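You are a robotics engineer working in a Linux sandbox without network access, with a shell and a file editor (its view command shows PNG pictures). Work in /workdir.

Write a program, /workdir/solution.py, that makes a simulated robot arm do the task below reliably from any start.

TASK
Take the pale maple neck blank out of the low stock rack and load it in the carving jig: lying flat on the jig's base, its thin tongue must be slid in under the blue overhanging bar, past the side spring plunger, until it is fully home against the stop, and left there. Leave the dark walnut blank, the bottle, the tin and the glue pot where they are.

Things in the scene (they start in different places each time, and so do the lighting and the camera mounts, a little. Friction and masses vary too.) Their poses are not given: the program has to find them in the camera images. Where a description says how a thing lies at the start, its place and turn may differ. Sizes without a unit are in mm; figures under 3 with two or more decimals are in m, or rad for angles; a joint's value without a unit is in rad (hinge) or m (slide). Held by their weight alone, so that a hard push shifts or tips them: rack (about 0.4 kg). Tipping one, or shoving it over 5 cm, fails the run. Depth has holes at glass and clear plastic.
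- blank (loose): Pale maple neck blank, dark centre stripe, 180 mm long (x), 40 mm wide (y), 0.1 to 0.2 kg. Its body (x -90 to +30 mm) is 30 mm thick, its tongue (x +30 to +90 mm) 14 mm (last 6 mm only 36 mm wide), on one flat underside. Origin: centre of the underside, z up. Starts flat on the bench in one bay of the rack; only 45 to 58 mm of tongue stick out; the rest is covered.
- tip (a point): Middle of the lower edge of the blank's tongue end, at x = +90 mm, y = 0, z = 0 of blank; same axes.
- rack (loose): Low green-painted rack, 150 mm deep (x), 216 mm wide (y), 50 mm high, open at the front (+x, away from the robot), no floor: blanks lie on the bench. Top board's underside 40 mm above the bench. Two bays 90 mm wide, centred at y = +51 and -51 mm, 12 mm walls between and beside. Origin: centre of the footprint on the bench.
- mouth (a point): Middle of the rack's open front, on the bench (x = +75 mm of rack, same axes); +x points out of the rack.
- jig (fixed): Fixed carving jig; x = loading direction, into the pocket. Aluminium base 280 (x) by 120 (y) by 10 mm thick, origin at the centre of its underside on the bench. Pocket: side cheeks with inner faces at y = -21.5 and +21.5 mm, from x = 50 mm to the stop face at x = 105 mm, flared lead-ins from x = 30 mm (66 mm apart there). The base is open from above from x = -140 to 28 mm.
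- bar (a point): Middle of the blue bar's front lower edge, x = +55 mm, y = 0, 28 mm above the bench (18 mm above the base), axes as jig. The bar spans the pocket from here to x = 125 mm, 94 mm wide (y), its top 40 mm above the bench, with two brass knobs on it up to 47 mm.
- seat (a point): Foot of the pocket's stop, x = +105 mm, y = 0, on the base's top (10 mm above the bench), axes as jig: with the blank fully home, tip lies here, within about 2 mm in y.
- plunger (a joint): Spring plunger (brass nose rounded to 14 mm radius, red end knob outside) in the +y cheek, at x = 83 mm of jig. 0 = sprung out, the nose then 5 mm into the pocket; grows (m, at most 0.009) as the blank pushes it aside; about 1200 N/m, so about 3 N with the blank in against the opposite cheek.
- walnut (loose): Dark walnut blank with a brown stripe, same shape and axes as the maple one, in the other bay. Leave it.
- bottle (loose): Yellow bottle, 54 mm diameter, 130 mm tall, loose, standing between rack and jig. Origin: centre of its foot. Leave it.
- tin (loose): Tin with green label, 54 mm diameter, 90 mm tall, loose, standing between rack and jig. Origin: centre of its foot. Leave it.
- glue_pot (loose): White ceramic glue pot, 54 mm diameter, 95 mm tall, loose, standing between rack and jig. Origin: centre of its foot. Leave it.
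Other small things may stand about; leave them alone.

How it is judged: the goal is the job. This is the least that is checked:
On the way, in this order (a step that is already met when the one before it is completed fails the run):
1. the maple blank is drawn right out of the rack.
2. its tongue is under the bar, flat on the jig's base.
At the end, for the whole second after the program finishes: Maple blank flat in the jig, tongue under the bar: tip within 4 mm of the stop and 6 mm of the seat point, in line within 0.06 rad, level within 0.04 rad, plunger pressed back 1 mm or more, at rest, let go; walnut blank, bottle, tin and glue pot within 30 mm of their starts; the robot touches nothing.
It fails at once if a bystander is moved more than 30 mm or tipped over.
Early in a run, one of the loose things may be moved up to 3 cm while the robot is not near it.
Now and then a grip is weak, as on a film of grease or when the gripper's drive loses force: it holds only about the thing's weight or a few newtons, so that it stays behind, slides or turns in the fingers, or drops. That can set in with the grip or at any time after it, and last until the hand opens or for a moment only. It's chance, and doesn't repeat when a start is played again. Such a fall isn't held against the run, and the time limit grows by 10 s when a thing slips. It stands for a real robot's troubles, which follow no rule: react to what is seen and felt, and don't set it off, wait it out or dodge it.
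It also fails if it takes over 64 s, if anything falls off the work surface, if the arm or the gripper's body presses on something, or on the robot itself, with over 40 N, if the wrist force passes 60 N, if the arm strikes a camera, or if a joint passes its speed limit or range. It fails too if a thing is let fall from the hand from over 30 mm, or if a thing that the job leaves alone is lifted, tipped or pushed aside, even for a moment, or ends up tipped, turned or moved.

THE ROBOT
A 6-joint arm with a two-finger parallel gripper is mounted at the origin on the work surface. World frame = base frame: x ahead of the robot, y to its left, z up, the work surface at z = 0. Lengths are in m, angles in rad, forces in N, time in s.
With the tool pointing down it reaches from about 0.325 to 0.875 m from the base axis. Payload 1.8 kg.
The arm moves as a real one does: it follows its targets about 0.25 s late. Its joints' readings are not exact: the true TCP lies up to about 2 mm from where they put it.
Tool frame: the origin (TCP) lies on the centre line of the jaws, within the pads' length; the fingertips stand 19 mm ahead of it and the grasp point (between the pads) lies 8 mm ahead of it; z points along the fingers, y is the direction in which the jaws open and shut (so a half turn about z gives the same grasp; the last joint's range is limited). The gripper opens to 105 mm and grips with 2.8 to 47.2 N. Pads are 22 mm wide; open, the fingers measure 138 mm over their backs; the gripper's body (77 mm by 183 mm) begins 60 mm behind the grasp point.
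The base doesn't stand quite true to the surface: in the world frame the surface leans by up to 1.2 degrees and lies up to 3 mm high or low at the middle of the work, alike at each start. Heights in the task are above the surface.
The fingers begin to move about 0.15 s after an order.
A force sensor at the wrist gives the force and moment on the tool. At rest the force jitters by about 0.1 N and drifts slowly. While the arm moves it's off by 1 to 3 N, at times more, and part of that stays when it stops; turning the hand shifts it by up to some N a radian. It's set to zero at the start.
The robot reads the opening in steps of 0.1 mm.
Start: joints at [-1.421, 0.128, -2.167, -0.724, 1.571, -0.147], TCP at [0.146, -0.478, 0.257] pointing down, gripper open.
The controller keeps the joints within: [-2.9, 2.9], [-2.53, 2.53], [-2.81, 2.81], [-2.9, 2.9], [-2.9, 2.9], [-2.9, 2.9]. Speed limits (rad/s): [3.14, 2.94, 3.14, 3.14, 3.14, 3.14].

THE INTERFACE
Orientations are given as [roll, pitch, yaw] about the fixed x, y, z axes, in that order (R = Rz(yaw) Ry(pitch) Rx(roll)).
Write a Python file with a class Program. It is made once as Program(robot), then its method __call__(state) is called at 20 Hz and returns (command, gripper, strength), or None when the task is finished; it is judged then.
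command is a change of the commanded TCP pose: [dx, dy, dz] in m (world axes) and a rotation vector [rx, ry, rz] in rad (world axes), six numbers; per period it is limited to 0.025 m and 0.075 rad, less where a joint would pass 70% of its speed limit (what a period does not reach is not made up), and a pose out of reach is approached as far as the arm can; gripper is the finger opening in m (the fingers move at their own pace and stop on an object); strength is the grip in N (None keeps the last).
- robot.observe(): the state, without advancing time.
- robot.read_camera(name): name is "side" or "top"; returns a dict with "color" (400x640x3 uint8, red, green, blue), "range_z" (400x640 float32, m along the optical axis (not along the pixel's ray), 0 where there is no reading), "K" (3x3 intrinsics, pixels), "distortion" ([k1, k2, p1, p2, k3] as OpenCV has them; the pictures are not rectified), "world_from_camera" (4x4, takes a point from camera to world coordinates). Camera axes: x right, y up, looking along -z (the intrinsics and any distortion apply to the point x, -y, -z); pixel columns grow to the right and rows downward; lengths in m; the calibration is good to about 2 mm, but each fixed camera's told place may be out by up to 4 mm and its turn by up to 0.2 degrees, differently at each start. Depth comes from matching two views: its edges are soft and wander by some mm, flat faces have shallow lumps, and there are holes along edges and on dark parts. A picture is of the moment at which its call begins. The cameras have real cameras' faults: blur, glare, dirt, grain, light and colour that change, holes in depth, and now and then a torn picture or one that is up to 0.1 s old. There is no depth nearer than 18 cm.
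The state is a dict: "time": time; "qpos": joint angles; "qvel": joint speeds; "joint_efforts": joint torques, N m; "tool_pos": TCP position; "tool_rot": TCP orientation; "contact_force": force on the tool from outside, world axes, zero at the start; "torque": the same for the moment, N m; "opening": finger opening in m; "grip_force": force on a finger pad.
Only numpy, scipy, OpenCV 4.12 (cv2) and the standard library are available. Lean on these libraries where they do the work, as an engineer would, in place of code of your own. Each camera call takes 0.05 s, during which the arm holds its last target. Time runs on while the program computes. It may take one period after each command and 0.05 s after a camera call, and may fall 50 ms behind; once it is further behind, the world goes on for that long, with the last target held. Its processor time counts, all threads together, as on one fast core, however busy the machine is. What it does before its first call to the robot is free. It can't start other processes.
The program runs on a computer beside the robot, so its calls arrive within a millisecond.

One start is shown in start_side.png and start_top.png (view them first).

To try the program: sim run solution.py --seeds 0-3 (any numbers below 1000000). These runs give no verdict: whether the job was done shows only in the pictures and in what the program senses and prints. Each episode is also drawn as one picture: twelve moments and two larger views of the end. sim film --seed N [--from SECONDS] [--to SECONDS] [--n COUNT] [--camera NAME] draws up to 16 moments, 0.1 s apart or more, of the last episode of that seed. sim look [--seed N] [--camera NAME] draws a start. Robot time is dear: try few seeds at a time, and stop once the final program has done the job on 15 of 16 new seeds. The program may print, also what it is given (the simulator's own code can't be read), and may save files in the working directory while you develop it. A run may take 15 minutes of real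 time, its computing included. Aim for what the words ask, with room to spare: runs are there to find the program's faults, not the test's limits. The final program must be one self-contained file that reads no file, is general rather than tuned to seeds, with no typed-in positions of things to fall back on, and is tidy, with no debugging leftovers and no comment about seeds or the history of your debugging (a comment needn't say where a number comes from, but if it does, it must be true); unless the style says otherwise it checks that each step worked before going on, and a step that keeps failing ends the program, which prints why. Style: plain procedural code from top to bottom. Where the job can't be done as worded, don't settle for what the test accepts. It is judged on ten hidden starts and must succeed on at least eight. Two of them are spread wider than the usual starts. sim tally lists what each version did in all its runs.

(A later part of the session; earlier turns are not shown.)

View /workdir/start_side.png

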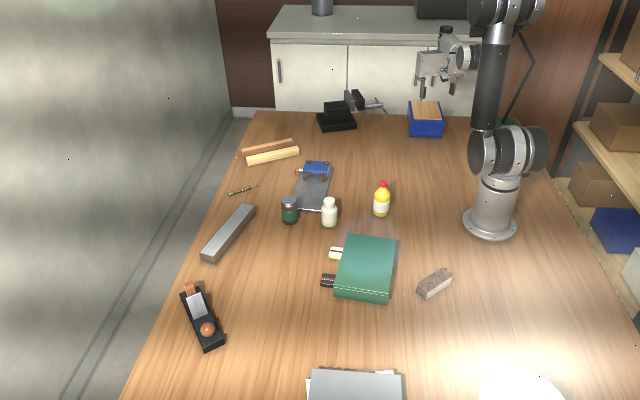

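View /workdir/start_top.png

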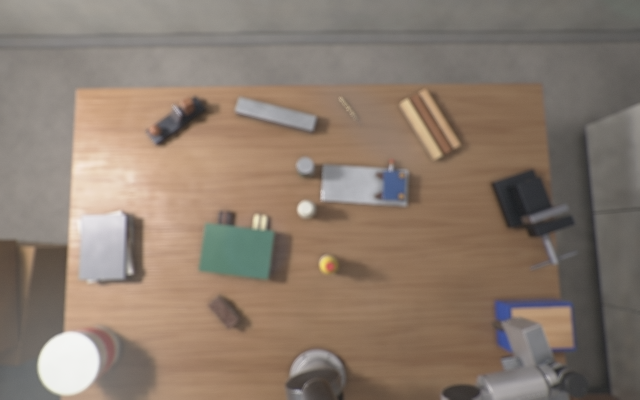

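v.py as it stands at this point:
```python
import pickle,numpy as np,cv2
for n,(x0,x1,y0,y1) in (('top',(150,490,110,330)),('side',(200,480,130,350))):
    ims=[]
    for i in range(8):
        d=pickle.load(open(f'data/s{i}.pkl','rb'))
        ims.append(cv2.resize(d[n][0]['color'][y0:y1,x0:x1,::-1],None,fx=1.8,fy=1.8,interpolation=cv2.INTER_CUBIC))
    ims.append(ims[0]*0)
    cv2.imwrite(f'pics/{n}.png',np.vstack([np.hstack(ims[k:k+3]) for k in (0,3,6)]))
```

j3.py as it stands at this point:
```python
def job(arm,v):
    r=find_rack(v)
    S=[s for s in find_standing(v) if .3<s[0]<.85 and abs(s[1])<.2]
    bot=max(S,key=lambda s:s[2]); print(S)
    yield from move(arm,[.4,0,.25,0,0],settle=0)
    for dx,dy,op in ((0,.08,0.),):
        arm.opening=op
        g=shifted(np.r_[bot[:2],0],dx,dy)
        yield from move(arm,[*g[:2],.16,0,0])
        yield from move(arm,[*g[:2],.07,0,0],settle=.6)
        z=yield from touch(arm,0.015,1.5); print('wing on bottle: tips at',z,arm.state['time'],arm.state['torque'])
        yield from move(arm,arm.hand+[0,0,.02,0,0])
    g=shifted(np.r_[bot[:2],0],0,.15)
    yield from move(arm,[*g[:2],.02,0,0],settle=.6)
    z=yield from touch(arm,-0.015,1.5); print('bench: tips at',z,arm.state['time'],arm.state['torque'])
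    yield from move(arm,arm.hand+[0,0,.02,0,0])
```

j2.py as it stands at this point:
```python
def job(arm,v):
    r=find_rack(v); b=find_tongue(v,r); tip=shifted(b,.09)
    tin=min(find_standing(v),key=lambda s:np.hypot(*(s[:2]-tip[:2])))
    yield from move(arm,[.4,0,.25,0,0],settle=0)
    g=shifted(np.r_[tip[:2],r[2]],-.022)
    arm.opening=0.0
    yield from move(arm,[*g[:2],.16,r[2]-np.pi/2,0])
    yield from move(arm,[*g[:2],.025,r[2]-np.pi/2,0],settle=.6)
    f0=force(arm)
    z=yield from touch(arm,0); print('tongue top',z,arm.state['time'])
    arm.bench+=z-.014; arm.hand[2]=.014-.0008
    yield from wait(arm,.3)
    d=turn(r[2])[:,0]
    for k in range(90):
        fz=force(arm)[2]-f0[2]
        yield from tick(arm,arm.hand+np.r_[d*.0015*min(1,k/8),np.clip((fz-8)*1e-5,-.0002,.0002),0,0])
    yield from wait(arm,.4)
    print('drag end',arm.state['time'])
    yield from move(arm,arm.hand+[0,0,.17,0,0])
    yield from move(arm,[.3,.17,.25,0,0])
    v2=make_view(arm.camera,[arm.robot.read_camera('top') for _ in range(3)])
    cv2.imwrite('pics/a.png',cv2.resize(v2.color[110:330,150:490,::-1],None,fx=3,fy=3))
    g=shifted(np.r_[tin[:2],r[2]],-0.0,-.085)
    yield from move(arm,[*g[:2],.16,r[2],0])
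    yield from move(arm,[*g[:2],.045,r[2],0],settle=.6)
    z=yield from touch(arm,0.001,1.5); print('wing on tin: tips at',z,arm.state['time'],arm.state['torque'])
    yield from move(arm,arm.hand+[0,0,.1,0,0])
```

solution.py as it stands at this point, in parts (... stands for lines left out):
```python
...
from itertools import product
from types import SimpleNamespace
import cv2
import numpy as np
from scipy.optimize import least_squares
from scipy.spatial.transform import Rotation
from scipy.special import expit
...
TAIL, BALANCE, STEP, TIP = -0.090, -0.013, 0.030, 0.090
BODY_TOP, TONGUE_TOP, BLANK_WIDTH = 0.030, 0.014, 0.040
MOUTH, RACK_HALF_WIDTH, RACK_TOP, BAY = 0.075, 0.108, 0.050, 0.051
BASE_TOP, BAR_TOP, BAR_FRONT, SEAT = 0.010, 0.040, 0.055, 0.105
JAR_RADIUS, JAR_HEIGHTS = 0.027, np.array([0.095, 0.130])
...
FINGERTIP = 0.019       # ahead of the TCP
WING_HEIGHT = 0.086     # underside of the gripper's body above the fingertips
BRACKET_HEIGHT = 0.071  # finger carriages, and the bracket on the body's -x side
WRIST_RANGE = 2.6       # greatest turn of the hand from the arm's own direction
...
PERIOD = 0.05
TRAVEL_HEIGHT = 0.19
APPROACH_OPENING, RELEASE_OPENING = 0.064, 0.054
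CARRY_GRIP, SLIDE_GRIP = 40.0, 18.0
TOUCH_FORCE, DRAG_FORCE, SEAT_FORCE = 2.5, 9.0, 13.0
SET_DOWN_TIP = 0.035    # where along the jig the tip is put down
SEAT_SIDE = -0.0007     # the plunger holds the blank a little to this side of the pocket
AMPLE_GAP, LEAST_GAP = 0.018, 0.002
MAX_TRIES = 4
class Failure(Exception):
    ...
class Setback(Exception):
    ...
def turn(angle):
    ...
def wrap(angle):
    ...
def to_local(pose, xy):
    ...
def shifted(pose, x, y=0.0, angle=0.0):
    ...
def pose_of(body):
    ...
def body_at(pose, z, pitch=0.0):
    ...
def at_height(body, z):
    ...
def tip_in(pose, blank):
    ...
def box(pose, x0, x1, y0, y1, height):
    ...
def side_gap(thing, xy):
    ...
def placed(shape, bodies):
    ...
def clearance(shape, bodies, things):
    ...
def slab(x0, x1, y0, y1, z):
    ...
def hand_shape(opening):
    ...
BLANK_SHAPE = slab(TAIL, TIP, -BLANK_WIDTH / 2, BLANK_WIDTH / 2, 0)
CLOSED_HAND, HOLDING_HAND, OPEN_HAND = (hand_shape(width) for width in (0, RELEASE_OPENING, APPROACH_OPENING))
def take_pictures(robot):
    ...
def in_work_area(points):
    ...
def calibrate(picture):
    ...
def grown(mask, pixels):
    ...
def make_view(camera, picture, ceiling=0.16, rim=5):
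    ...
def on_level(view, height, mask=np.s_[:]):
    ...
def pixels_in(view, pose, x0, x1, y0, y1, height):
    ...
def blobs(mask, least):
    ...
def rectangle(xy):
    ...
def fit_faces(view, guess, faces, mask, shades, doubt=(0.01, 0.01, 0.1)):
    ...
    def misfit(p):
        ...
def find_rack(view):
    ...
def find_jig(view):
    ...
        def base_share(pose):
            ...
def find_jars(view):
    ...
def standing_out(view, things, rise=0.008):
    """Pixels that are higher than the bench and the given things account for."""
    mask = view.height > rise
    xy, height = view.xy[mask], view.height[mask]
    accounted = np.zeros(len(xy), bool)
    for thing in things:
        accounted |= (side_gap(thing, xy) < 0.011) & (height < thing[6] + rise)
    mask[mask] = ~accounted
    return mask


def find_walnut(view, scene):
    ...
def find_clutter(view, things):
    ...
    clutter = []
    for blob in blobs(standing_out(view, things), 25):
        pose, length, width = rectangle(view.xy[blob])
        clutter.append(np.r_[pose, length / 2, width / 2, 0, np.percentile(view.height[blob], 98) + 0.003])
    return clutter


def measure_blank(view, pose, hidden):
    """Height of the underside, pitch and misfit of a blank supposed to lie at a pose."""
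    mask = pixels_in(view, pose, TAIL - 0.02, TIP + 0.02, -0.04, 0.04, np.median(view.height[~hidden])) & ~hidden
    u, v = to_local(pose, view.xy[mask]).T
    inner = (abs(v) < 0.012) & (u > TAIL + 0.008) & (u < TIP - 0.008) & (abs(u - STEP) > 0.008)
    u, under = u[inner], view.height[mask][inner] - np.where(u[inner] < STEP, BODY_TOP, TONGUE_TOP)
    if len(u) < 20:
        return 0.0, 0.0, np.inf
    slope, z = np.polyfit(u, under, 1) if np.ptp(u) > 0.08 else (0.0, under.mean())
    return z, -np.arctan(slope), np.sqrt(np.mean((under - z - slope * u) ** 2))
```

```bash
cd /workdir; python3 - <<'E'
s=open('solution.py').read()
s=s[:s.index('def measure_blank')]
s+='''def level_blank(view, pose, mask):
    """The blank at a pose, with height and pitch taken from the depth within a mask; also the misfit."""
    u, v = to_local(pose, view.xy[mask]).T
    inner = (abs(v) < 0.011) & (u > TAIL + 0.008) & (u < TIP - 0.008) & (abs(u - STEP) > 0.010)
    if inner.sum() < 15:
        return body_at(pose, 0), np.inf
    u, under = u[inner], view.height[mask][inner] - np.where(u[inner] < STEP, BODY_TOP, TONGUE_TOP)
    slope, z = np.polyfit(u, under, 1) if np.ptp(u) > 0.07 else (0.0, under.mean())
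    return body_at(pose, max(z, 0), -np.arctan(slope)), np.std(under - slope * u)


def refine_blank(view, blank, mask, doubt):
    """Sharpen the blank's place on its outline and its centre stripe."""
    z, half = blank[2], BLANK_WIDTH / 2
    faces = [(TAIL, STEP, -half, half, z + 0.005),
             (STEP, TIP, -half, half, z + TONGUE_TOP), (STEP, TIP, -0.003, 0.003, z + TONGUE_TOP),
             (TAIL, STEP, -half, half, z + BODY_TOP), (TAIL, STEP, -0.003, 0.003, z + BODY_TOP)]
    mask = mask & pixels_in(view, pose_of(blank), TAIL - 0.018, TIP + 0.018, -0.036, 0.036, z + 0.02)
    return body_at(fit_faces(view, pose_of(blank), faces, mask, view.light, doubt), z, blank[4])


def find_blank(view, scene):
    """The maple blank, wherever it lies: whole, or with one end under the rack or the bar."""
    things = obstacles(scene) + [jig_base(scene.jig)]
    best_gain, best = 0, None
    for blob in blobs(standing_out(view, things), 40)[:3]:
        outline, length, _ = rectangle(view.xy[blob])
        near = view.valid & (np.linalg.norm(view.xy - outline[:2], axis=2) < 0.19)
        xy, height = view.xy[near], view.height[near]
        empty = np.max([thing[6] * (side_gap(thing, xy) < 0) for thing in things], axis=0)
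        for yaw in (outline[2], outline[2] + np.pi) if length > 0.08 else (scene.rack[2],):
            axis = np.r_[outline[:2], wrap(yaw)]
            along = to_local(axis, view.xy[blob])[:, 0]
            for x in (along.max() - TIP, along.min() + 0.003 - TAIL):
                blank, _ = level_blank(view, shifted(axis, x), blob)
                u, v = to_local(pose_of(blank), xy).T
                top = blank[2] - u * np.tan(blank[4]) + np.where(u < STEP, BODY_TOP, TONGUE_TOP)
                filled = np.maximum(empty, top * ((abs(u) < TIP) & (abs(v) < BLANK_WIDTH / 2)))
                gain = abs(height - empty).sum() - abs(height - filled).sum()
                if gain > best_gain:
                    best_gain, best = gain, (blank, blob)
    if best is None:
        raise Setback("the maple blank is not to be seen")
    blank, blob = best
    in_the_open = view.valid.copy()
    for thing in things:
        if thing[6] > blank[2] + TONGUE_TOP and side_gap(thing, blank[:2]) < 0.13:
            in_the_open &= side_gap(thing, on_level(view, thing[6])) > 0.006
    blank = refine_blank(view, blank, in_the_open, (0.006, 0.006, 0.04))
    blank, misfit = level_blank(view, pose_of(blank), blob)
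    if misfit > 0.004:
        raise Setback("the maple blank does not lie on its underside")
    for support in (0, BASE_TOP, RACK_TOP):
        if abs(blank[2] - support) < 0.0045 and abs(blank[4]) < 0.06:
            return body_at(pose_of(blank), support)
    return blank


def jig_base(jig):
    return box(jig, -0.14, 0.14, -0.06, 0.06, BASE_TOP)


def jig_pocket(jig):
    return [box(jig, BAR_FRONT, 0.125, -0.047, 0.047, 0.047), box(jig, 0.07, 0.096, 0.047, 0.095, 0.03),
            box(jig, 0.028, BAR_FRONT, 0.027, 0.047, 0.028), box(jig, 0.028, BAR_FRONT, -0.047, -0.027, 0.028)]


def rack_box(rack):
    return box(rack, -MOUTH, MOUTH, -RACK_HALF_WIDTH, RACK_HALF_WIDTH, RACK_TOP)


def bystanders(scene):
    return [scene.walnut] + scene.jars + scene.clutter


def obstacles(scene):
    return [rack_box(scene.rack)] + jig_pocket(scene.jig) + bystanders(scene)


def survey(view):
    """The scene as first seen."""
    scene = SimpleNamespace(jig=find_jig(view), rack=find_rack(view), jars=find_jars(view), clutter=[],
                            walnut_bay=None)
    if scene.rack is None:
        raise Failure("the rack is not to be seen")
    scene.walnut = find_walnut(view, scene)
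    tongues = box(scene.rack, MOUTH, MOUTH + 0.09, -RACK_HALF_WIDTH, RACK_HALF_WIDTH, BODY_TOP)
    scene.clutter = find_clutter(view, obstacles(scene) + [jig_base(scene.jig), tongues])
    return scene


def update(scene, view):
    """Find the loose things anew; what is hidden stays where it was last seen."""
    rack, jars = find_rack(view), find_jars(view)
    scene.rack = scene.rack if rack is None else rack
    scene.jars = jars + [old for old in scene.jars if all(side_gap(new, old[:2]) > 0.015 for new in jars)]
    scene.walnut = find_walnut(view, scene)


def depth_in_rack(scene, blank):
    """How far the tail is behind the rack's mouth (negative once it is out)."""
    x, y = to_local(scene.rack, shifted(pose_of(blank), TAIL)[:2])
    in_bay = x > -MOUTH - 0.02 and abs(y) < RACK_HALF_WIDTH and blank[2] < BASE_TOP
    return MOUTH - x if in_bay and abs(wrap(blank[3] - scene.rack[2])) < 0.6 else -np.inf


def in_pocket_mouth(scene, blank):
    x, y, yaw = tip_in(scene.jig, blank)
    return 0.03 < x < SEAT + 0.015 and abs(y) < 0.014 and abs(yaw) < 0.15 and blank[2] < BASE_TOP + 0.008


# ---------------------------------------------------------------- planning

def wrist_turn(hand):
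    return abs(hand[3] - np.arctan2(hand[1], hand[0]))


def hand_for(blank, grasp):
    """Where the hand is when it holds the blank with a given grasp."""
    x, z, pitch, half_turn = grasp
    position = placed(np.array([[x, 0, z]]), blank)[0, 0]
    outward = np.arctan2(position[1], position[0])
    yaw = outward + wrap(blank[3] + half_turn - outward)
    return np.r_[position, yaw, (blank[4] + pitch) * np.cos(half_turn)]


def blank_for(hand, grasp):
    """Where the blank is when the hand holds it with a given grasp."""
    x, z, pitch, half_turn = grasp
    blank = np.r_[hand[:3], hand[3] - half_turn, hand[4] * np.cos(half_turn) - pitch]
    return np.r_[placed(np.array([[-x, 0, -z]]), blank)[0, 0], blank[3:]]


def on_jig(jig, tip_x):
    return body_at(shifted(jig, tip_x - TIP, SEAT_SIDE), BASE_TOP)


def grasps_for_jig(scene, first_tip_x):
    """Grasps on the body, each with its clearance while the blank slides home from first_tip_x."""
    things, options = obstacles(scene), []
    for grasp in product((BALANCE, -0.03, -0.05, -0.07), (0.009, 0.016), (0.0, 0.2, 0.4), (0.0, np.pi)):
        hands = [hand_for(on_jig(scene.jig, x), grasp) for x in np.linspace(first_tip_x, SEAT + 0.004, 5)]
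        if wrist_turn(hands[0]) < WRIST_RANGE:
            options.append((grasp, clearance(HOLDING_HAND, hands, things)))
    return options


def best_grasp(options, blanks, things):
    """The grasp with the best mix of clearance and firm hold, for a pick that passes the given places."""
    best = (-np.inf, -np.inf, None)
    for grasp, jig_gap in options:
        x, z, pitch, half_turn = grasp
        drawback = 0.1 * abs(x - BALANCE) + 0.3 * z + 0.008 * pitch + 0.001 * half_turn
        if jig_gap - drawback > best[0]:
            hands = [hand_for(blank, grasp) for blank in blanks]
            if wrist_turn(hands[0]) < WRIST_RANGE:
                gap = min(jig_gap, clearance(OPEN_HAND, hands, things))
                best = max(best, (gap - drawback, gap, grasp), key=lambda entry: entry[0])
    return best


def plan_drag(scene, blank):
    """Hand waypoints that drag the blank out to a place where its body can be gripped."""
    rack, things, options = scene.rack, obstacles(scene), grasps_for_jig(scene, SET_DOWN_TIP)
    inside = depth_in_rack(scene, blank)
    press = shifted(pose_of(blank), max(0.062, TAIL + inside + 0.028))
    plans = []
    for beyond, aside in product((0.025, 0.012, 0.045, 0.07), (0.0, 0.02, -0.02, 0.04, -0.04)):
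        corners = np.array([[0, 0], [inside + (0.006 if aside else beyond), 0], [inside + beyond, aside]])
        corners = np.pad(corners[:3 if aside else 2] @ turn(rack[2]).T, ((0, 0), (0, 3)))
        path = np.vstack([np.linspace(a, b, 6) for a, b in zip(corners, corners[1:])])
        blank_gap = clearance(BLANK_SHAPE, blank + path, bystanders(scene))
        grasp_merit, grasp_gap, _ = best_grasp(options, [blank + path[-1]], things)
        for angle in (-np.pi / 2, np.pi / 2, -np.pi / 4, np.pi / 4, 0):
            start = body_at(shifted(press, 0, 0, angle), TONGUE_TOP)
            hand_gap = clearance(CLOSED_HAND, start + path, bystanders(scene))
            gap = min(blank_gap, hand_gap, grasp_gap)
            merit = gap + 0.5 * grasp_merit - 0.04 * abs(beyond - 0.025) - 0.08 * abs(aside)
            plans.append((merit, gap, start + corners))
        if plans[0][1] >= AMPLE_GAP:
            break
    _, gap, waypoints = max(plans, key=lambda plan: plan[0])
    if gap < LEAST_GAP:
        raise Failure("there is no room to draw the blank out")
    return waypoints


def plan_carry(scene, grasp, start, goal):
    """A level curve between two hand poses: as low as may be, and around the jars rather than over them."""
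    shape = np.vstack([slab(TAIL, TIP, -0.02, 0.02, 0)[::2], placed(
        HOLDING_HAND[HOLDING_HAND[:, 2] == WING_HEIGHT], [grasp[0], 0, grasp[1], 0, grasp[2]])[0, ::2]])
    is_blank = shape[:, 2] == 0
    ends = np.array([blank_for(at_height(hand, grasp[1]), grasp) * [1, 1, 0, 1, 0] for hand in (start, goal)])
    things = [thing for thing in obstacles(scene) if thing[6] > RACK_TOP and side_gap(thing, ends[:, :2].mean(0)) < 0.4]
    t = np.linspace(0, 1, 16)[:, None]
    bend = 2 * t * (1 - t)
    plans = []
    for dx, dy, dyaw in product(np.linspace(-0.24, 0.24, 9), (-0.12, 0, 0.12), (-0.5, 0, 0.5)):
        swing = np.array([dx, dy, 0, dyaw * (goal[3] - start[3]), 0])
        points = placed(shape, ends[0] + t * (ends[1] - ends[0]) + bend * swing)
        height, exposed = RACK_TOP, 0.0
        for thing in things:
            over = side_gap(thing, points[..., :2]) < 0.022
            height = max(height, (thing[6] - points[..., 2][over]).max(initial=0))
            exposed += over[:, is_blank].any(1).mean()
        reach = np.linalg.norm((start + t * (goal - start) + bend * swing)[:, :2], axis=1)
        if reach.max() < max(0.8, reach[0] + 0.001) and reach.min() > min(0.36, reach[0] - 0.001):
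            plans.append((height + 0.3 * exposed + 0.04 * np.hypot(dx, dy) + 0.002 * abs(dyaw), height, swing))
    if not plans:
        raise Failure("the way to the jig is out of reach")
    _, height, swing = min(plans, key=lambda plan: plan[0])
    return max(height + 0.022 + grasp[1], start[2] + 0.02), swing


# ---------------------------------------------------------------- moving

def fingertips(arm):
    rotation = Rotation.from_euler("xyz", arm.state["tool_rot"])
    point = arm.state["tool_pos"] + rotation.apply([0, 0, FINGERTIP])
    return arm.camera.lean.inv().apply(point - arm.camera.origin) - [0, 0, arm.height_error]


def force(arm):
    return arm.state["contact_force"]


def command(arm, hand):
    """Spend one period with the hand sent to a pose."""
    rotation = arm.camera.lean * Rotation.from_euler("xyz", [np.pi, hand[4], hand[3]])
    position = (arm.camera.origin + arm.camera.lean.apply(hand[:3] + [0, 0, arm.height_error])
                - rotation.apply([0, 0, FINGERTIP]))
    change = np.r_[position - arm.position, (rotation * arm.rotation.inv()).as_rotvec()]
    arm.hand, arm.position, arm.rotation = hand, position, rotation
    yield change, arm.opening, arm.strength


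def wait(arm, seconds):
    for _ in range(round(seconds / PERIOD)):
        yield from command(arm, arm.hand)


def move(arm, goal, speed=0.3, settle=0.0, swing=np.zeros(5), holding=False):
    """Move smoothly to a pose, on a line or bowed by swing. Backs off if the hand meets something."""
    start, rest = arm.hand, force(arm)
    span = abs(goal - start) + abs(swing)
    length = np.linalg.norm(span[:3])
    seconds = max(length / speed, span[3:].max() / 0.85, 1.9 * np.sqrt(length))
    sent = [start] * 10
    for t in np.linspace(0, 1, int(seconds / PERIOD) + 2)[1:].tolist() + [1.0] * round(settle / PERIOD):
        t = t * t * (3 - 2 * t)
        sent.append(start + t * (goal - start) + 2 * t * (1 - t) * swing)
        yield from command(arm, sent[-1])
        if goal[2] <= start[2] and np.linalg.norm(force(arm) - rest) > 12:
            for hand in sent[:-11:-2]:
                yield from command(arm, hand)
            raise Setback("the hand met something on its way")
        if holding:
            check_grip(arm)


def rise(arm):
    yield from move(arm, at_height(arm.hand, max(TRAVEL_HEIGHT, arm.hand[2])), settle=0.1)


def go_down_to(arm, hand):
    """Travel above everything, then come straight down."""
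    yield from move(arm, at_height(hand, TRAVEL_HEIGHT), settle=0.25)
    if np.linalg.norm(fingertips(arm)[:2] - hand[:2]) > 0.02:
        raise Failure("the arm does not reach where it is sent")
    yield from move(arm, hand, speed=0.16, settle=0.45)


def touch_down(arm, expected):
    """Lower the hand until it meets a surface, and correct the bench's height by it."""
    rest = force(arm)[2]
    while force(arm)[2] - rest < TOUCH_FORCE:
        if arm.hand[2] < expected - 0.014:
            raise Setback("nothing was felt under the hand")
        yield from command(arm, arm.hand - [0, 0, 0.01 * PERIOD, 0, 0])
    arm.height_error += fingertips(arm)[2] - expected
    arm.hand = at_height(arm.hand, expected)


def set_jaws(arm, opening):
    """Work the jaws and wait until they stand still."""
    arm.opening = opening
    yield from wait(arm, 0.3)
    for _ in range(30):
        before = arm.state["opening"]
        yield from wait(arm, 0.1)
        if abs(arm.state["opening"] - before) < 0.0003:
            return


def check_grip(arm):
    if abs(arm.state["opening"] - BLANK_WIDTH) > 0.005:
        raise Setback("the blank is not in the jaws")


# ---------------------------------------------------------------- the steps

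def look(arm, scene, from_jig):
    """Stand aside, beyond the jig or beside the rack, and find the loose things."""
    spot = shifted(scene.jig, 0.19) if from_jig else shifted(scene.rack, 0.13, 0.19)
    yaw = arm.hand[3] if from_jig or abs(arm.hand[3] - spot[2]) > 0.7 else spot[2] - np.pi / 2
    yield from rise(arm)
    yield from move(arm, np.r_[spot[:2], TRAVEL_HEIGHT + 0.01, yaw, 0], settle=0.25)
    view = make_view(arm.camera, take_pictures(arm.robot))
    update(scene, view)
    return find_blank(view, scene)


def drag_out(arm, scene, blank):
    """Press the closed fingertips on the tongue and draw the blank out along the bench.

    Unlike a pinch, this lets the wide gripper body turn away from whatever stands beside the rack.
    """
    waypoints = plan_drag(scene, blank)
    arm.opening = 0.0
    yield from go_down_to(arm, at_height(waypoints[0], TONGUE_TOP + 0.012))
    rest = force(arm)[2]
    yield from touch_down(arm, TONGUE_TOP)
    z = TONGUE_TOP - 0.0012
    for start, goal in zip(waypoints, waypoints[1:]):
        steps = int((0.6 + np.linalg.norm(goal - start) / 0.05) / PERIOD)
        for t in np.r_[np.zeros(3), np.linspace(0, 1, steps), np.ones(5)]:
            z += np.clip(1.5e-5 * (force(arm)[2] - rest - DRAG_FORCE), -0.0002, 0.0005)
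            yield from command(arm, at_height(start + t * t * (3 - 2 * t) * (goal - start), z))
            if z < TONGUE_TOP - 0.008:
                raise Setback("the fingertips slid off the tongue")
            if np.linalg.norm(force(arm)[:2]) > 15:
                raise Setback("the blank caught on its way out")


def pick(arm, scene, blank, first_tip_x):
    """Grip the blank's body, draw its tail clear of the rack if need be, and return the grasp."""
    pull = max(depth_in_rack(scene, blank) + 0.008, 0.0)
    clear = blank + np.r_[turn(scene.rack[2]) @ [pull, 0], 0, 0, 0]
    _, gap, grasp = best_grasp(grasps_for_jig(scene, first_tip_x), [blank, clear], obstacles(scene))
    if gap < LEAST_GAP:
        raise Failure("there is no room to grip the blank")
    arm.opening, arm.strength = APPROACH_OPENING, CARRY_GRIP
    yield from go_down_to(arm, hand_for(blank, grasp))
    yield from set_jaws(arm, 0.0)
    check_grip(arm)
    if pull:
        yield from move(arm, hand_for(clear, grasp), speed=0.05, settle=0.25, holding=True)
    return grasp


def see_in_hand(arm, grasp):
    """Where the camera shows the held blank to be."""
    expected = blank_for(np.r_[fingertips(arm), arm.hand[3:]], grasp)
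    view = make_view(arm.camera, take_pictures(arm.robot), ceiling=expected[2] + BODY_TOP + 0.025, rim=2)
    return refine_blank(view, expected, view.valid, (0.006, 0.006, 0.01))


def carry(arm, scene, grasp):
    """Carry the blank to the jig and put it down on the base, its tip between the lead-ins."""
    target = on_jig(scene.jig, SET_DOWN_TIP)
    goal = hand_for(target, grasp)
    height, swing = plan_carry(scene, grasp, arm.hand, goal)
    yield from move(arm, at_height(arm.hand, height), settle=0.2, holding=True)
    yield from move(arm, at_height(goal, height), speed=0.25, settle=0.5, swing=swing, holding=True)
    seen = see_in_hand(arm, grasp)
    goal[:2] = fingertips(arm)[:2] + target[:2] - seen[:2]
    yield from move(arm, at_height(goal, goal[2] + 0.008), speed=0.12, settle=0.4, holding=True)
    arm.strength = SLIDE_GRIP
    yield from touch_down(arm, goal[2])
    yield from command(arm, at_height(arm.hand, goal[2] + 0.001))
    yield from wait(arm, 0.4)


def slide_home(arm, scene, tip_x):
    """Slide the held blank along the jig, giving way to side forces. True if the stop was felt."""
    arm.strength = SLIDE_GRIP
    axes = np.eye(3)
    axes[:2, :2] = turn(scene.jig[2])
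    start, rest = fingertips(arm), arm.rest
    reached = tip_x
    while reached < SEAT + 0.010:
        check_grip(arm)
        felt = (force(arm) - rest) @ axes
        reached = tip_x + (fingertips(arm) - start) @ axes[:, 0]
        if -felt[0] > SEAT_FORCE:
            return reached > SEAT - 0.010
        excess = felt - np.clip(felt, -2.5, 2.5)
        give = np.clip(0.0006 * excess[1:], -0.006, 0.006)
        speed = 0.025 if reached < 0.06 and not excess[:2].any() else 0.012
        yield from command(arm, arm.hand + np.r_[axes @ np.r_[speed, give] * PERIOD, 0, 0])
    return False


def let_go(arm):
    yield from command(arm, np.r_[fingertips(arm), arm.hand[3:]])
    yield from set_jaws(arm, RELEASE_OPENING)


def load_blank(arm, scene):
    """Look and act until the blank is seen to be home."""
    tries = dict(look=0, drag=0, carry=0, slide=0)
    trouble, stop_felt = "the blank stays where it was", False
    while True:
        step = "look"
        try:
            blank = yield from look(arm, scene, from_jig=tries["carry"] + tries["slide"] > 0)
            x, y, yaw = tip_in(scene.jig, blank)
            if in_pocket_mouth(scene, blank):
                if stop_felt and x > SEAT - 0.003 and abs(y) < 0.005 and abs(yaw) < 0.05:
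                    return
                step = "slide"
            else:
                step = "drag" if depth_in_rack(scene, blank) > 0.02 else "carry"
            if tries[step] == MAX_TRIES:
                raise Failure(f"step '{step}' keeps failing: {trouble}")
            tries[step] += 1
            stop_felt = False
            if step == "drag":
                yield from drag_out(arm, scene, blank)
                continue
            tip_x = x if step == "slide" else SET_DOWN_TIP
            grasp = yield from pick(arm, scene, blank, tip_x)
            arm.rest = force(arm)
            if step == "carry":
                yield from carry(arm, scene, grasp)
            stop_felt = yield from slide_home(arm, scene, tip_x)
            yield from let_go(arm)
        except Setback as setback:
            trouble = str(setback)
            print(f"{arm.state['time']:.1f} s, step '{step}': {trouble}")
            if step == "look":
                tries[step] += 1
                if tries[step] == MAX_TRIES:
                    raise Failure(trouble)
            elif step != "drag":
                yield from let_go(arm)


def run(arm):
    try:
        picture = take_pictures(arm.robot)
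        arm.camera = calibrate(picture)
        arm.position, arm.rotation = arm.state["tool_pos"], Rotation.from_euler("xyz", arm.state["tool_rot"])
        arm.hand = np.r_[fingertips(arm), arm.state["tool_rot"][2], 0]
        scene = survey(make_view(arm.camera, picture))
        yield from load_blank(arm, scene)
        print("The blank is home in the jig.")
    except Failure as failure:
        print(f"Stopped: {failure}.")


class Program:
    def __init__(self, robot):
        self.arm = SimpleNamespace(robot=robot, state=None, height_error=0.0, opening=0.0, strength=CARRY_GRIP)
        self.steps = run(self.arm)

    def __call__(self, state):
        self.arm.state = state
        return next(self.steps, None)
'''
s=s.replace('''    yield from move(arm, at_height(goal, goal[2] + 0.008), speed=0.12, settle=0.4, holding=True)
''','''    yield from move(arm, at_height(goal, goal[2] + 0.008), speed=0.12, settle=0.4, holding=True)
    arm.rest = force(arm)
''')
open('solution.py','w').write(s)
E
cat > t3.py <<'E'
import pickle,time,sys
from solution import *
np.set_printoptions(precision=3,suppress=True,linewidth=200)
class R:
    def __init__(s,f): s.f=iter(f)
    def read_camera(s,n): return next(s.f)
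for i in range(24):
    d=pickle.load(open(f'data/s{i}.pkl','rb'))
    T=[time.process_time()]; k=lambda:T.append(time.process_time())
    p=take_pictures(R(d['top'])); cam=calibrate(p); v=make_view(cam,p); sc=survey(v); k()
    update(sc,v); b=find_blank(v,sc); k()
    print(i,'tip',tip_in(sc.rack,b),b[[2,4]],'jars',len(sc.jars),'clutter',len(sc.clutter),'wal',sc.walnut[3:5]*2,end=' ')
    try: w=plan_drag(sc,b)
    except Failure as e: print(e); continue
    k()
    b2=b+w[-1]-w[0]; m,g,gr=best_grasp(grasps_for_jig(sc,SET_DOWN_TIP),[b2],obstacles(sc)); k()
    h,sw=plan_carry(sc,gr,hand_for(b2,gr),hand_for(on_jig(sc.jig,SET_DOWN_TIP),gr)); k()
    print('\n     drag',to_local(sc.rack,w[-1,:2])-to_local(sc.rack,w[0,:2]),round(w[0,3]-b[3],2),'gap %.3f'%g,np.array(gr),'h %.3f'%h,sw[[0,1,3]],np.diff(T).round(2))
E
OMP_NUM_THREADS=1 python3 t3.py
```

```text
0 tip [ 0.125 -0.039  0.037] [0. 0.] jars 3 clutter 10 wal [0.056 0.041] 
     drag [ 0.155 -0.   ] -0.79 gap 0.004 [-0.013  0.009  0.4    0.   ] h 0.126 [-0.12  0.   -0.  ] [0.6  0.17 0.21 0.06 0.03]
1 tip [ 0.129 -0.055 -0.023] [0. 0.] jars 3 clutter 10 wal [0.052 0.041] 
     drag [0.151 0.   ] -1.57 gap 0.018 [-0.03   0.009  0.     0.   ] h 0.081 [-0.06   0.    -0.973] [0.42 0.15 0.07 0.07 0.04]
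2 tip [ 0.122 -0.051 -0.058] [0. 0.] jars 3 clutter 9 wal [0.049 0.044] 
     drag [0.158 0.   ] -1.57 gap 0.018 [-0.03   0.009  0.4    0.   ] h 0.126 [ 0.12  -0.12  -0.483] [0.4  0.18 0.08 0.07 0.03]
3 tip [ 0.128 -0.057 -0.05 ] [0. 0.] jars 3 clutter 9 wal [0.049 0.046] 
     drag [ 0.172 -0.   ] -1.57 gap 0.018 [-0.03   0.016  0.2    0.   ] h 0.168 [ 0.24   0.12  -0.834] [0.39 0.18 0.5  0.07 0.04]
4 tip [ 0.129 -0.05  -0.02 ] [0. 0.] jars 3 clutter 10 wal [0.054 0.049] 
     drag [ 0.151 -0.   ] -1.57 gap 0.018 [-0.05   0.009  0.     0.   ] h 0.126 [ 0.24  -0.12   0.501] [0.61 0.23 0.14 0.13 0.06]
5 tip [ 0.123  0.048 -0.05 ] [0. 0.] jars 3 clutter 11 wal [0.047 0.036] 
     drag [0.157 0.   ] -1.57 gap 0.018 [-0.03   0.009  0.     0.   ] h 0.161 [-0.24  0.12  0.74] [0.59 0.25 0.14 0.13 0.07]
6 tip [0.136 0.053 0.014] [0. 0.] jars 3 clutter 10 wal [0.058 0.04 ] 
     drag [ 0.144 -0.   ] -1.57 gap 0.018 [-0.03   0.009  0.     0.   ] h 0.081 [-0.18  0.12 -0.  ] [0.6  0.29 0.12 0.12 0.07]
7 tip [ 0.128 -0.045  0.043] [0. 0.] jars 3 clutter 10 wal [0.05  0.038] 
     drag [0.138 0.02 ] -1.57 gap 0.018 [-0.03   0.009  0.     0.   ] h 0.126 [ 0.12  -0.12   0.549] [0.65 0.28 0.69 0.12 0.06]
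8 tip [ 0.13   0.051 -0.028] [0. 0.] jars 3 clutter 9 wal [0.05  0.036] 
     drag [0.15 0.  ] -1.57 gap 0.018 [-0.03   0.009  0.     0.   ] h 0.126 [-0.24  -0.12   0.901] [0.61 0.27 0.13 0.12 0.06]
Traceback (most recent call last):
  File "/workdir/t3.py", line 11, in <module>
    update(sc,v); b=find_blank(v,sc); k()
                    ~~~~~~~~~~^^^^^^
  File "/workdir/solution.py", line 370, in find_blank
    raise Setback("the maple blank is not to be seen")
solution.Setback: the maple blank is not to be seen
```

```bash
cd /workdir; cat > t4.py <<'E'
import pickle,time,sys,solution
from solution import *
np.set_printoptions(precision=4,suppress=True,linewidth=200)
class R:
    def __init__(s,f): s.f=iter(f)
    def read_camera(s,n): return next(s.f)
rb=solution.refine_blank
def rb2(v,b,m,d):
    o=rb(v,b,m,d); print('  coarse',tip_in(sc.rack,b),'fine',tip_in(sc.rack,o)); return o
solution.refine_blank=rb2
for i in range(24):
    d=pickle.load(open(f'data/s{i}.pkl','rb'))
    p=take_pictures(R(d['top'])); cam=calibrate(p); v=make_view(cam,p); sc=survey(v)
    print(i,[(int(b.sum()),to_local(sc.rack,v.xy[b]).mean(0),rectangle(v.xy[b])[1:]) for b in blobs(standing_out(v,obstacles(sc)+[jig_base(sc.jig)]),10)],end='')
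    try: find_blank(v,sc)
    except Setback as e: print(e,[c for c in sc.clutter if side_gap(c,sc.rack[:2])<.2])
E
OMP_NUM_THREADS=1 python3 t4.py
```

```text
0 [(162, array([ 0.1055, -0.0425]), (0.04479873925447464, 0.04165138304233551)), (24, array([0.0026, 0.1231]), (0.05638666823506355, 0.008202806115150452)), (19, array([0.0588, 0.1228]), (0.036807071417570114, 0.008411134593188763)), (17, array([-0.0615,  0.1223]), (0.04016776755452156, 0.008046844974160194))]  coarse [ 0.1278 -0.0432  0.    ] fine [ 0.1253 -0.0394  0.0368]
1 [(124, array([ 0.1043, -0.058 ]), (0.043151549994945526, 0.036927301436662674)), (23, array([ 0.3954, -0.5198]), (0.041619498282670975, 0.010138061828911304)), (14, array([ 0.0913, -0.3528]), (0.03743291646242142, 0.007077534217387438)), (10, array([ 0.0864, -0.317 ]), (0.023089367896318436, 0.005191038362681866))]  coarse [ 0.1247 -0.0573  0.    ] fine [ 0.129  -0.0551 -0.0229]
2 [(126, array([ 0.107 , -0.0517]), (0.03985977917909622, 0.03981447219848633)), (19, array([ 0.3299, -0.4302]), (0.06277939677238464, 0.006097249686717987)), (18, array([0.0422, 0.1228]), (0.04033071547746658, 0.007626574952155352))]  coarse [ 0.1283 -0.0509  0.    ] fine [ 0.1219 -0.0513 -0.0582]
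3 [(127, array([ 0.1047, -0.0572]), (0.04034341871738434, 0.03699532896280289)), (20, array([0.0147, 0.1242]), (0.043327972292900085, 0.008460610173642635)), (13, array([ 0.1645, -0.1171]), (0.030345099046826363, 0.00889903586357832)), (11, array([ 0.1608, -0.1724]), (0.026234103366732597, 0.006133716553449631)), (11, array([ 0.4928, -0.2477]), (0.017775140702724457, 0.009175865910947323))]  coarse [ 0.1272 -0.056   0.    ] fine [ 0.1279 -0.0565 -0.0496]
4 [(122, array([ 0.1042, -0.0551]), (0.042389266192913055, 0.03952757641673088)), (15, array([ 0.16  , -0.2253]), (0.039273232221603394, 0.010777320712804794))]  coarse [ 0.1261 -0.0531  0.    ] fine [ 0.1293 -0.0502 -0.0197]
5 [(110, array([0.1018, 0.0471]), (0.04036220163106918, 0.03314903751015663)), (20, array([ 0.2599, -0.2093]), (0.03994688019156456, 0.013090130873024464))]  coarse [0.1196 0.0475 0.    ] fine [ 0.123   0.0476 -0.0498]
6 [(139, array([0.1059, 0.0519]), (0.042849160730838776, 0.03707776218652725)), (21, array([-0.0734,  0.1225]), (0.03558063134551048, 0.011530334129929543)), (14, array([ 0.2709, -0.0885]), (0.03218402341008186, 0.007591855246573687)), (10, array([-0.0887, -0.0635]), (0.022436119616031647, 0.006252138409763575))]  coarse [0.13   0.0544 0.    ] fine [0.1359 0.0529 0.0144]
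7 [(126, array([ 0.1048, -0.0497]), (0.044097740203142166, 0.04354885220527649)), (15, array([ 0.4183, -0.2414]), (0.03162667155265808, 0.007340485695749521)), (11, array([0.0519, 0.1226]), (0.030529357492923737, 0.0043286350555717945)), (10, array([ 0.1007, -0.1883]), (0.03468070179224014, 0.003970761317759752)), (10, array([ 0.4424, -0.2163]), (0.01756191998720169, 0.006756110582500696))]  coarse [ 0.128  -0.0483  0.    ] fine [ 0.1285 -0.045   0.0426]
8 [(172, array([0.1064, 0.0513]), (0.04653225839138031, 0.039328400045633316)), (22, array([ 0.3369, -0.3877]), (0.03942704200744629, 0.014535535126924515)), (13, array([ 0.0228, -0.1698]), (0.034931063652038574, 0.006495890207588673)), (12, array([ 0.2066, -0.336 ]), (0.03111456334590912, 0.006068093236535788))]  coarse [0.1278 0.0519 0.    ] fine [ 0.1303  0.0507 -0.0279]
9 [(175, array([0.1055, 0.0546]), (0.11095748096704483, 0.046877555549144745)), (14, array([ 0.3518, -0.2058]), (0.02520161122083664, 0.009110981598496437)), (14, array([ 0.3527, -0.2479]), (0.029148709028959274, 0.016026291996240616)), (13, array([0.0224, 0.1206]), (0.03620551899075508, 0.004900127649307251))]the maple blank is not to be seen []
10 [(150, array([ 0.1063, -0.043 ]), (0.043813180178403854, 0.04018140211701393)), (17, array([-0.0869,  0.1078]), (0.0400397963821888, 0.012506991624832153)), (12, array([-0.0889,  0.0469]), (0.031934820115566254, 0.006295211613178253))]  coarse [ 0.1289 -0.0427  0.    ] fine [ 0.1244 -0.039   0.0562]
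11 [(123, array([0.102 , 0.0536]), (0.04575506970286369, 0.03503306582570076)), (20, array([-0.0897, -0.0212]), (0.05207959562540054, 0.007853341288864613)), (20, array([-0.0903, -0.0773]), (0.03923029080033302, 0.007693455554544926))]  coarse [0.1214 0.0546 0.    ] fine [ 0.1238  0.0619 -0.0518]
12 [(165, array([ 0.1073, -0.0456]), (0.047720104455947876, 0.04709796607494354)), (20, array([-0.014 ,  0.1221]), (0.05679093301296234, 0.006227245554327965)), (17, array([ 0.449 , -0.1919]), (0.024611353874206543, 0.010063551366329193)), (16, array([ 0.1063, -0.5025]), (0.03262511268258095, 0.0062331706285476685)), (15, array([ 0.2097, -0.1364]), (0.041146695613861084, 0.009876464493572712)), (11, array([-0.0624,  0.1219]), (0.02942969836294651, 0.00557419378310442)), (10, array([0.0378, 0.1213]), (0.03012849949300289, 0.004821023438125849))]  coarse [ 0.1342 -0.0465  0.    ] fine [ 0.1323 -0.0485 -0.05  ]
13 [(186, array([ 0.1142, -0.0486]), (0.06044412776827812, 0.0403117835521698))]  coarse [ 0.1455 -0.0487  0.    ] fine [ 0.1326 -0.0469 -0.0488]
14 [(138, array([0.1066, 0.056 ]), (0.0429086871445179, 0.03979894891381264))]  coarse [0.1312 0.0556 0.    ] fine [0.129  0.0561 0.0209]
15 [(153, array([0.1072, 0.0473]), (0.046531155705451965, 0.042308442294597626)), (13, array([ 0.3071, -0.2467]), (0.031782254576683044, 0.008128432556986809)), (13, array([ 0.5705, -0.3495]), (0.036637041717767715, 0.0057415287010371685)), (10, array([0.0664, 0.124 ]), (0.025166355073451996, 0.006968304049223661))]  coarse [0.1325 0.0486 0.    ] fine [ 0.128   0.0482 -0.0207]
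16 [(138, array([ 0.1037, -0.0426]), (0.04661383852362633, 0.03696576878428459)), (19, array([-0.0891, -0.0436]), (0.043962523341178894, 0.006536939647048712)), (16, array([ 0.3343, -0.3229]), (0.03397850692272186, 0.007764540147036314))]  coarse [ 0.123  -0.0405  0.    ] fine [ 0.1236 -0.0412  0.0356]
17 [(113, array([0.1026, 0.052 ]), (0.03733418509364128, 0.03679085522890091)), (11, array([-0.088 ,  0.0295]), (0.03511660918593407, 0.003681950969621539)), (10, array([ 0.154, -0.198]), (0.02367933839559555, 0.004757564980536699)), (10, array([ 0.4436, -0.3371]), (0.01699000597000122, 0.0073797982186079025))]  coarse [0.1223 0.0532 0.    ] fine [0.1215 0.0542 0.0293]
18 [(173, array([0.109 , 0.0517]), (0.05009957402944565, 0.04674362391233444))]  coarse [0.1363 0.0532 0.    ] fine [ 0.1355  0.0551 -0.0154]
19 [(142, array([0.105 , 0.0536]), (0.04629401117563248, 0.03953465074300766)), (15, array([-0.0889, -0.0638]), (0.036732710897922516, 0.005527337547391653))]  coarse [0.1267 0.0534 0.    ] fine [ 0.1218  0.0571 -0.004 ]
20 [(147, array([0.105 , 0.0544]), (0.04168195649981499, 0.040636591613292694)), (23, array([ 0.2666, -0.274 ]), (0.05649936571717262, 0.013080764561891556)), (22, array([ 0.4528, -0.3739]), (0.04491744935512543, 0.009868169203400612)), (13, array([ 0.1872, -0.3153]), (0.03255268186330795, 0.0071325358003377914))]  coarse [0.127 0.055 0.   ] fine [0.1237 0.0541 0.0367]
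21 [(151, array([0.1074, 0.054 ]), (0.042194951325654984, 0.040670860558748245)), (22, array([ 0.2392, -0.1858]), (0.06590697169303894, 0.01767733320593834)), (21, array([0.0553, 0.1223]), (0.05306854844093323, 0.006575571373105049)), (14, array([ 0.5022, -0.2328]), (0.026625368744134903, 0.005614127032458782)), (12, array([-0.0878,  0.05  ]), (0.03615264222025871, 0.003791356459259987))]  coarse [0.1284 0.0552 0.    ] fine [ 0.1266  0.0553 -0.0501]
22 [(84, array([0.1035, 0.0623]), (0.0357229970395565, 0.029974760487675667)), (17, array([ 0.0982, -0.3133]), (0.02919744700193405, 0.009294222109019756)), (13, array([ 0.0814, -0.3532]), (0.029726628214120865, 0.0059456974267959595))]  coarse [0.1188 0.062  0.    ] fine [0.1259 0.0623 0.0384]
23 [(135, array([ 0.1065, -0.0522]), (0.042922668159008026, 0.03876255452632904)), (22, array([-0.0509,  0.1215]), (0.06355797499418259, 0.005065948702394962)), (17, array([0.0162, 0.1222]), (0.04694773256778717, 0.00755753880366683))]  coarse [ 0.1277 -0.0517  0.    ] fine [ 0.1254 -0.052  -0.0373]
```

```bash
cd /workdir; python3 - <<'E'
s=open('solution.py').read()
s=s.replace('''    mask[mask] = ~accounted
    return mask
''','''    mask[mask] = ~accounted
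    return cv2.morphologyEx(mask.astype(np.uint8), cv2.MORPH_OPEN, np.ones((5, 5), np.uint8)) > 0
''')
s=s.replace("    things, options = obstacles(scene), []\n","    things, options = bystanders(scene) + [rack_box(scene.rack)], []\n")
open('solution.py','w').write(s)
s=open('j3.py').read()
s=s[:s.index('    for dx')]+'''    for dy in (.0915+.022,-.0915-.022,.0915+.016,-.0915-.016):
        g=shifted(np.r_[bot[:2],0],0,dy)
        yield from move(arm,[*arm.hand[:2],.16,0,0],settle=0)
        yield from move(arm,[*g[:2],.16,0,0])
        yield from move(arm,[*g[:2],.055,0,0],settle=.4)
        z=yield from touch(arm,0.008,1.2); print(dy,'tips at',z,arm.state['time'],force(arm))
'''
s=s.replace("    yield from move(arm,[.4,0,.25","    arm.opening=0\n    yield from move(arm,[.4,0,.25")
s=s.replace("in (.0915+.022,-.0915-.022,.0915+.016,-.0915-.016)","in (.0915+.020,-.0915-.020)")
open('j3.py','w').write(s)
E
OMP_NUM_THREADS=1 python3 t3.py; cat per.py j3.py mot.py > e3.py; sim run e3.py --seeds 14
python3 - <<'E'
import pickle,cv2,numpy as np
d=pickle.load(open('/workdir/data/s1.pkl','rb'))
cv2.imwrite('/workdir/pics/a.png',cv2.resize(np.median([f['color'] for f in d['side']],0).astype(np.uint8)[175:240,265:385,::-1],None,fx=10,fy=10,interpolation=cv2.INTER_CUBIC))
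E
```

View /workdir/pics/a.png

```text
0 tip [ 0.125 -0.039  0.037] [0. 0.] jars 3 clutter 9 wal [0.056 0.041] 
     drag [0.155 0.   ] -0.79 gap 0.004 [-0.013  0.009  0.4    0.   ] h 0.126 [-0.12  0.   -0.  ] [0.43 0.16 0.2  0.06 0.04]
1 tip [ 0.126 -0.066  0.005] [0. 0.] jars 3 clutter 9 wal [0.052 0.041] 
     drag [0.154 0.   ] -1.57 gap 0.018 [-0.013  0.009  0.     0.   ] h 0.081 [-0.06   0.12  -0.988] [0.42 0.17 0.05 0.05 0.04]
2 tip [ 0.122 -0.051 -0.056] [0. 0.] jars 3 clutter 8 wal [0.049 0.044] 
     drag [0.158 0.   ] -1.57 gap 0.018 [-0.013  0.009  0.2    0.   ] h 0.126 [ 0.12  -0.12  -0.484] [0.39 0.15 0.05 0.05 0.03]
3 tip [ 0.128 -0.056 -0.045] [0. 0.] jars 3 clutter 8 wal [0.049 0.046] 
     drag [0.152 0.   ] -1.57 gap 0.018 [-0.013  0.016  0.2    0.   ] h 0.133 [-0.12  0.12 -0.  ] [0.39 0.16 0.07 0.07 0.04]
4 tip [ 0.129 -0.05  -0.012] [0. 0.] jars 3 clutter 9 wal [0.054 0.049] 
     drag [0.151 0.   ] -1.57 gap 0.018 [-0.05   0.009  0.     0.   ] h 0.126 [ 0.24  -0.12   0.504] [0.39 0.17 0.09 0.06 0.04]
5 tip [ 0.123  0.048 -0.04 ] [0. 0.] jars 3 clutter 8 wal [0.047 0.036] 
     drag [ 0.157 -0.   ] -1.57 gap 0.018 [-0.013  0.009  0.     0.   ] h 0.161 [-0.24   0.12   0.745] [0.39 0.18 0.06 0.06 0.04]
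6 tip [0.136 0.053 0.016] [0. 0.] jars 3 clutter 9 wal [0.058 0.04 ] 
     drag [ 0.144 -0.   ] -1.57 gap 0.018 [-0.013  0.009  0.     0.   ] h 0.081 [-0.18  0.12 -0.  ] [0.39 0.2  0.06 0.05 0.04]
7 tip [ 0.128 -0.045  0.044] [0. 0.] jars 3 clutter 10 wal [0.05  0.038] 
     drag [0.138 0.02 ] -1.57 gap 0.018 [-0.03   0.009  0.     0.   ] h 0.126 [ 0.12 -0.12  0.55] [0.44 0.19 0.49 0.09 0.05]
8 tip [ 0.131  0.051 -0.023] [0. 0.] jars 3 clutter 9 wal [0.05  0.036] 
     drag [0.149 0.   ] -1.57 gap 0.018 [-0.013  0.009  0.     0.   ] h 0.126 [-0.24  -0.12   0.904] [0.6  0.24 0.08 0.07 0.05]
9 tip [0.134 0.062 0.027] [0. 0.] jars 3 clutter 9 wal [0.037 0.033] 
     drag [0.146 0.   ] -1.57 gap 0.018 [-0.013  0.009  0.     0.   ] h 0.081 [-0.18   0.12  -0.898] [0.48 0.22 0.09 0.08 0.07]
10 tip [ 0.124 -0.039  0.056] [0. 0.] jars 3 clutter 8 wal [0.048 0.043] 
     drag [ 0.155 -0.   ] -1.57 gap 0.018 [-0.013  0.009  0.     0.   ] h 0.126 [-0.06  -0.12   0.861] [0.54 0.23 0.09 0.08 0.05]
11 tip [ 0.124  0.057 -0.126] [0. 0.] jars 3 clutter 8 wal [0.057 0.051] 
     drag [0.154 0.   ] -1.57 gap 0.018 [-0.013  0.009  0.     0.   ] h 0.126 [-0.12  0.12 -0.  ] [0.56 0.19 0.05 0.05 0.03]
12 tip [ 0.132 -0.048 -0.046] [0. 0.] jars 3 clutter 10 wal [0.049 0.045] 
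     drag [0.192 0.04 ] -1.57 gap 0.018 [-0.03   0.009  0.     0.   ] h 0.126 [ 0.06  -0.12   0.693] [0.47 0.16 0.39 0.05 0.04]
13 tip [ 0.133 -0.047 -0.048] [0. 0.] jars 3 clutter 9 wal [0.048 0.046] 
     drag [0.147 0.   ] -1.57 gap 0.018 [-0.013  0.009  0.     0.   ] h 0.161 [-0.24  -0.12  -0.684] [0.44 0.22 0.09 0.08 0.06]
14 tip [0.129 0.056 0.021] [0. 0.] jars 3 clutter 8 wal [0.051 0.042] 
     drag [ 0.151 -0.   ] -1.57 gap 0.018 [-0.013  0.009  0.     0.   ] h 0.126 [-0.24   0.     0.944] [0.46 0.16 0.06 0.05 0.03]
15 tip [ 0.128  0.048 -0.021] [0. 0.] jars 3 clutter 8 wal [0.059 0.048] 
     drag [ 0.152 -0.   ] -1.57 gap 0.018 [-0.013  0.009  0.     0.   ] h 0.126 [-0.18  0.12 -0.  ] [0.41 0.16 0.05 0.05 0.04]
16 tip [ 0.124 -0.041  0.036] [0. 0.] jars 3 clutter 7 wal [0.06  0.056] 
     drag [ 0.156 -0.   ] -1.57 gap 0.018 [-0.013  0.009  0.     0.   ] h 0.126 [ 0.06  0.12 -0.  ] [0.4  0.22 0.06 0.04 0.04]
17 tip [0.122 0.054 0.029] [0. 0.] jars 3 clutter 8 wal [0.054 0.039] 
     drag [0.158 0.   ] -1.57 gap 0.018 [-0.013  0.009  0.     0.   ] h 0.126 [ 0.06  0.12 -0.  ] [0.38 0.16 0.05 0.05 0.04]
18 tip [ 0.136  0.055 -0.011] [0. 0.] jars 3 clutter 8 wal [0.055 0.043] 
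     drag [0.144 0.   ] -1.57 gap 0.018 [-0.013  0.009  0.     0.   ] h 0.126 [ 0.    0.12 -0.  ] [0.38 0.16 0.05 0.05 0.04]
19 tip [ 0.122  0.057 -0.004] [0. 0.] jars 2 clutter 10 wal [0.041 0.048] 
     drag [0.158 0.   ] -1.57 gap 0.018 [-0.013  0.009  0.     0.   ] h 0.081 [-0.18   0.12   0.707] [0.38 0.21 0.09 0.08 0.06]
20 tip [0.124 0.054 0.04 ] [0. 0.] jars 3 clutter 10 wal [0.052 0.041] 
     drag [0.156 0.   ] -1.57 gap 0.018 [-0.013  0.009  0.     0.   ] h 0.126 [-0.06   0.12  -0.673] [0.45 0.15 0.05 0.05 0.03]
21 tip [ 0.127  0.055 -0.046] [0. 0.] jars 2 clutter 11 wal [0.054 0.037] 
     drag [0.153 0.   ] -1.57 gap 0.018 [-0.013  0.009  0.     0.   ] h 0.081 [-0.06  0.12 -0.77] [0.37 0.22 0.08 0.05 0.04]
22 tip [0.126 0.062 0.037] [0. 0.] jars 3 clutter 8 wal [0.05  0.039] 
     drag [0.154 0.   ] -1.57 gap 0.018 [-0.013  0.009  0.     0.   ] h 0.126 [ 0.    0.12 -0.  ] [0.47 0.19 0.05 0.05 0.04]
23 tip [ 0.125 -0.052 -0.038] [0. 0.] jars 3 clutter 8 wal [0.045 0.04 ] 
     drag [0.174 0.   ] -1.57 gap 0.018 [-0.013  0.016  0.2    0.   ] h 0.168 [ 0.24  0.12 -0.  ] [0.54 0.22 0.53 0.08 0.05]
seed 14: ran (18.65 s)
  peaks (forces smoothed over 0.04 s; joint_speed as a share of its limit): {'wrist_N': 1.56, 'joint_speed': 0.39}
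  printed:
    [array([ 6.59967661e-01, -3.18463854e-02,  1.29532129e-01,  2.68684477e-02,
            5.75149059e-03,  3.57381999e-04,  2.03000000e+02]), array([ 4.19236511e-01,  2.77208872e-02,  9.52218175e-02,  2.45852061e-02,
           -3.16202641e-04,  2.62744725e-04,  1.78000000e+02]), array([ 5.38716733e-01, -3.66197117e-02,  9.23653394e-02,  2.55588535e-02,
            1.14405155e-03, -1.01257861e-03,  1.62000000e+02])]
    0.1115 tips at None 9.6 [0.08278311 0.38949734 0.16021536]
    -0.1115 tips at None 17.35 [0.36380511 0.31668423 0.05987462]
seed 14 drawn, picture: /workdir/pics/film_28_14.png
1 run
```

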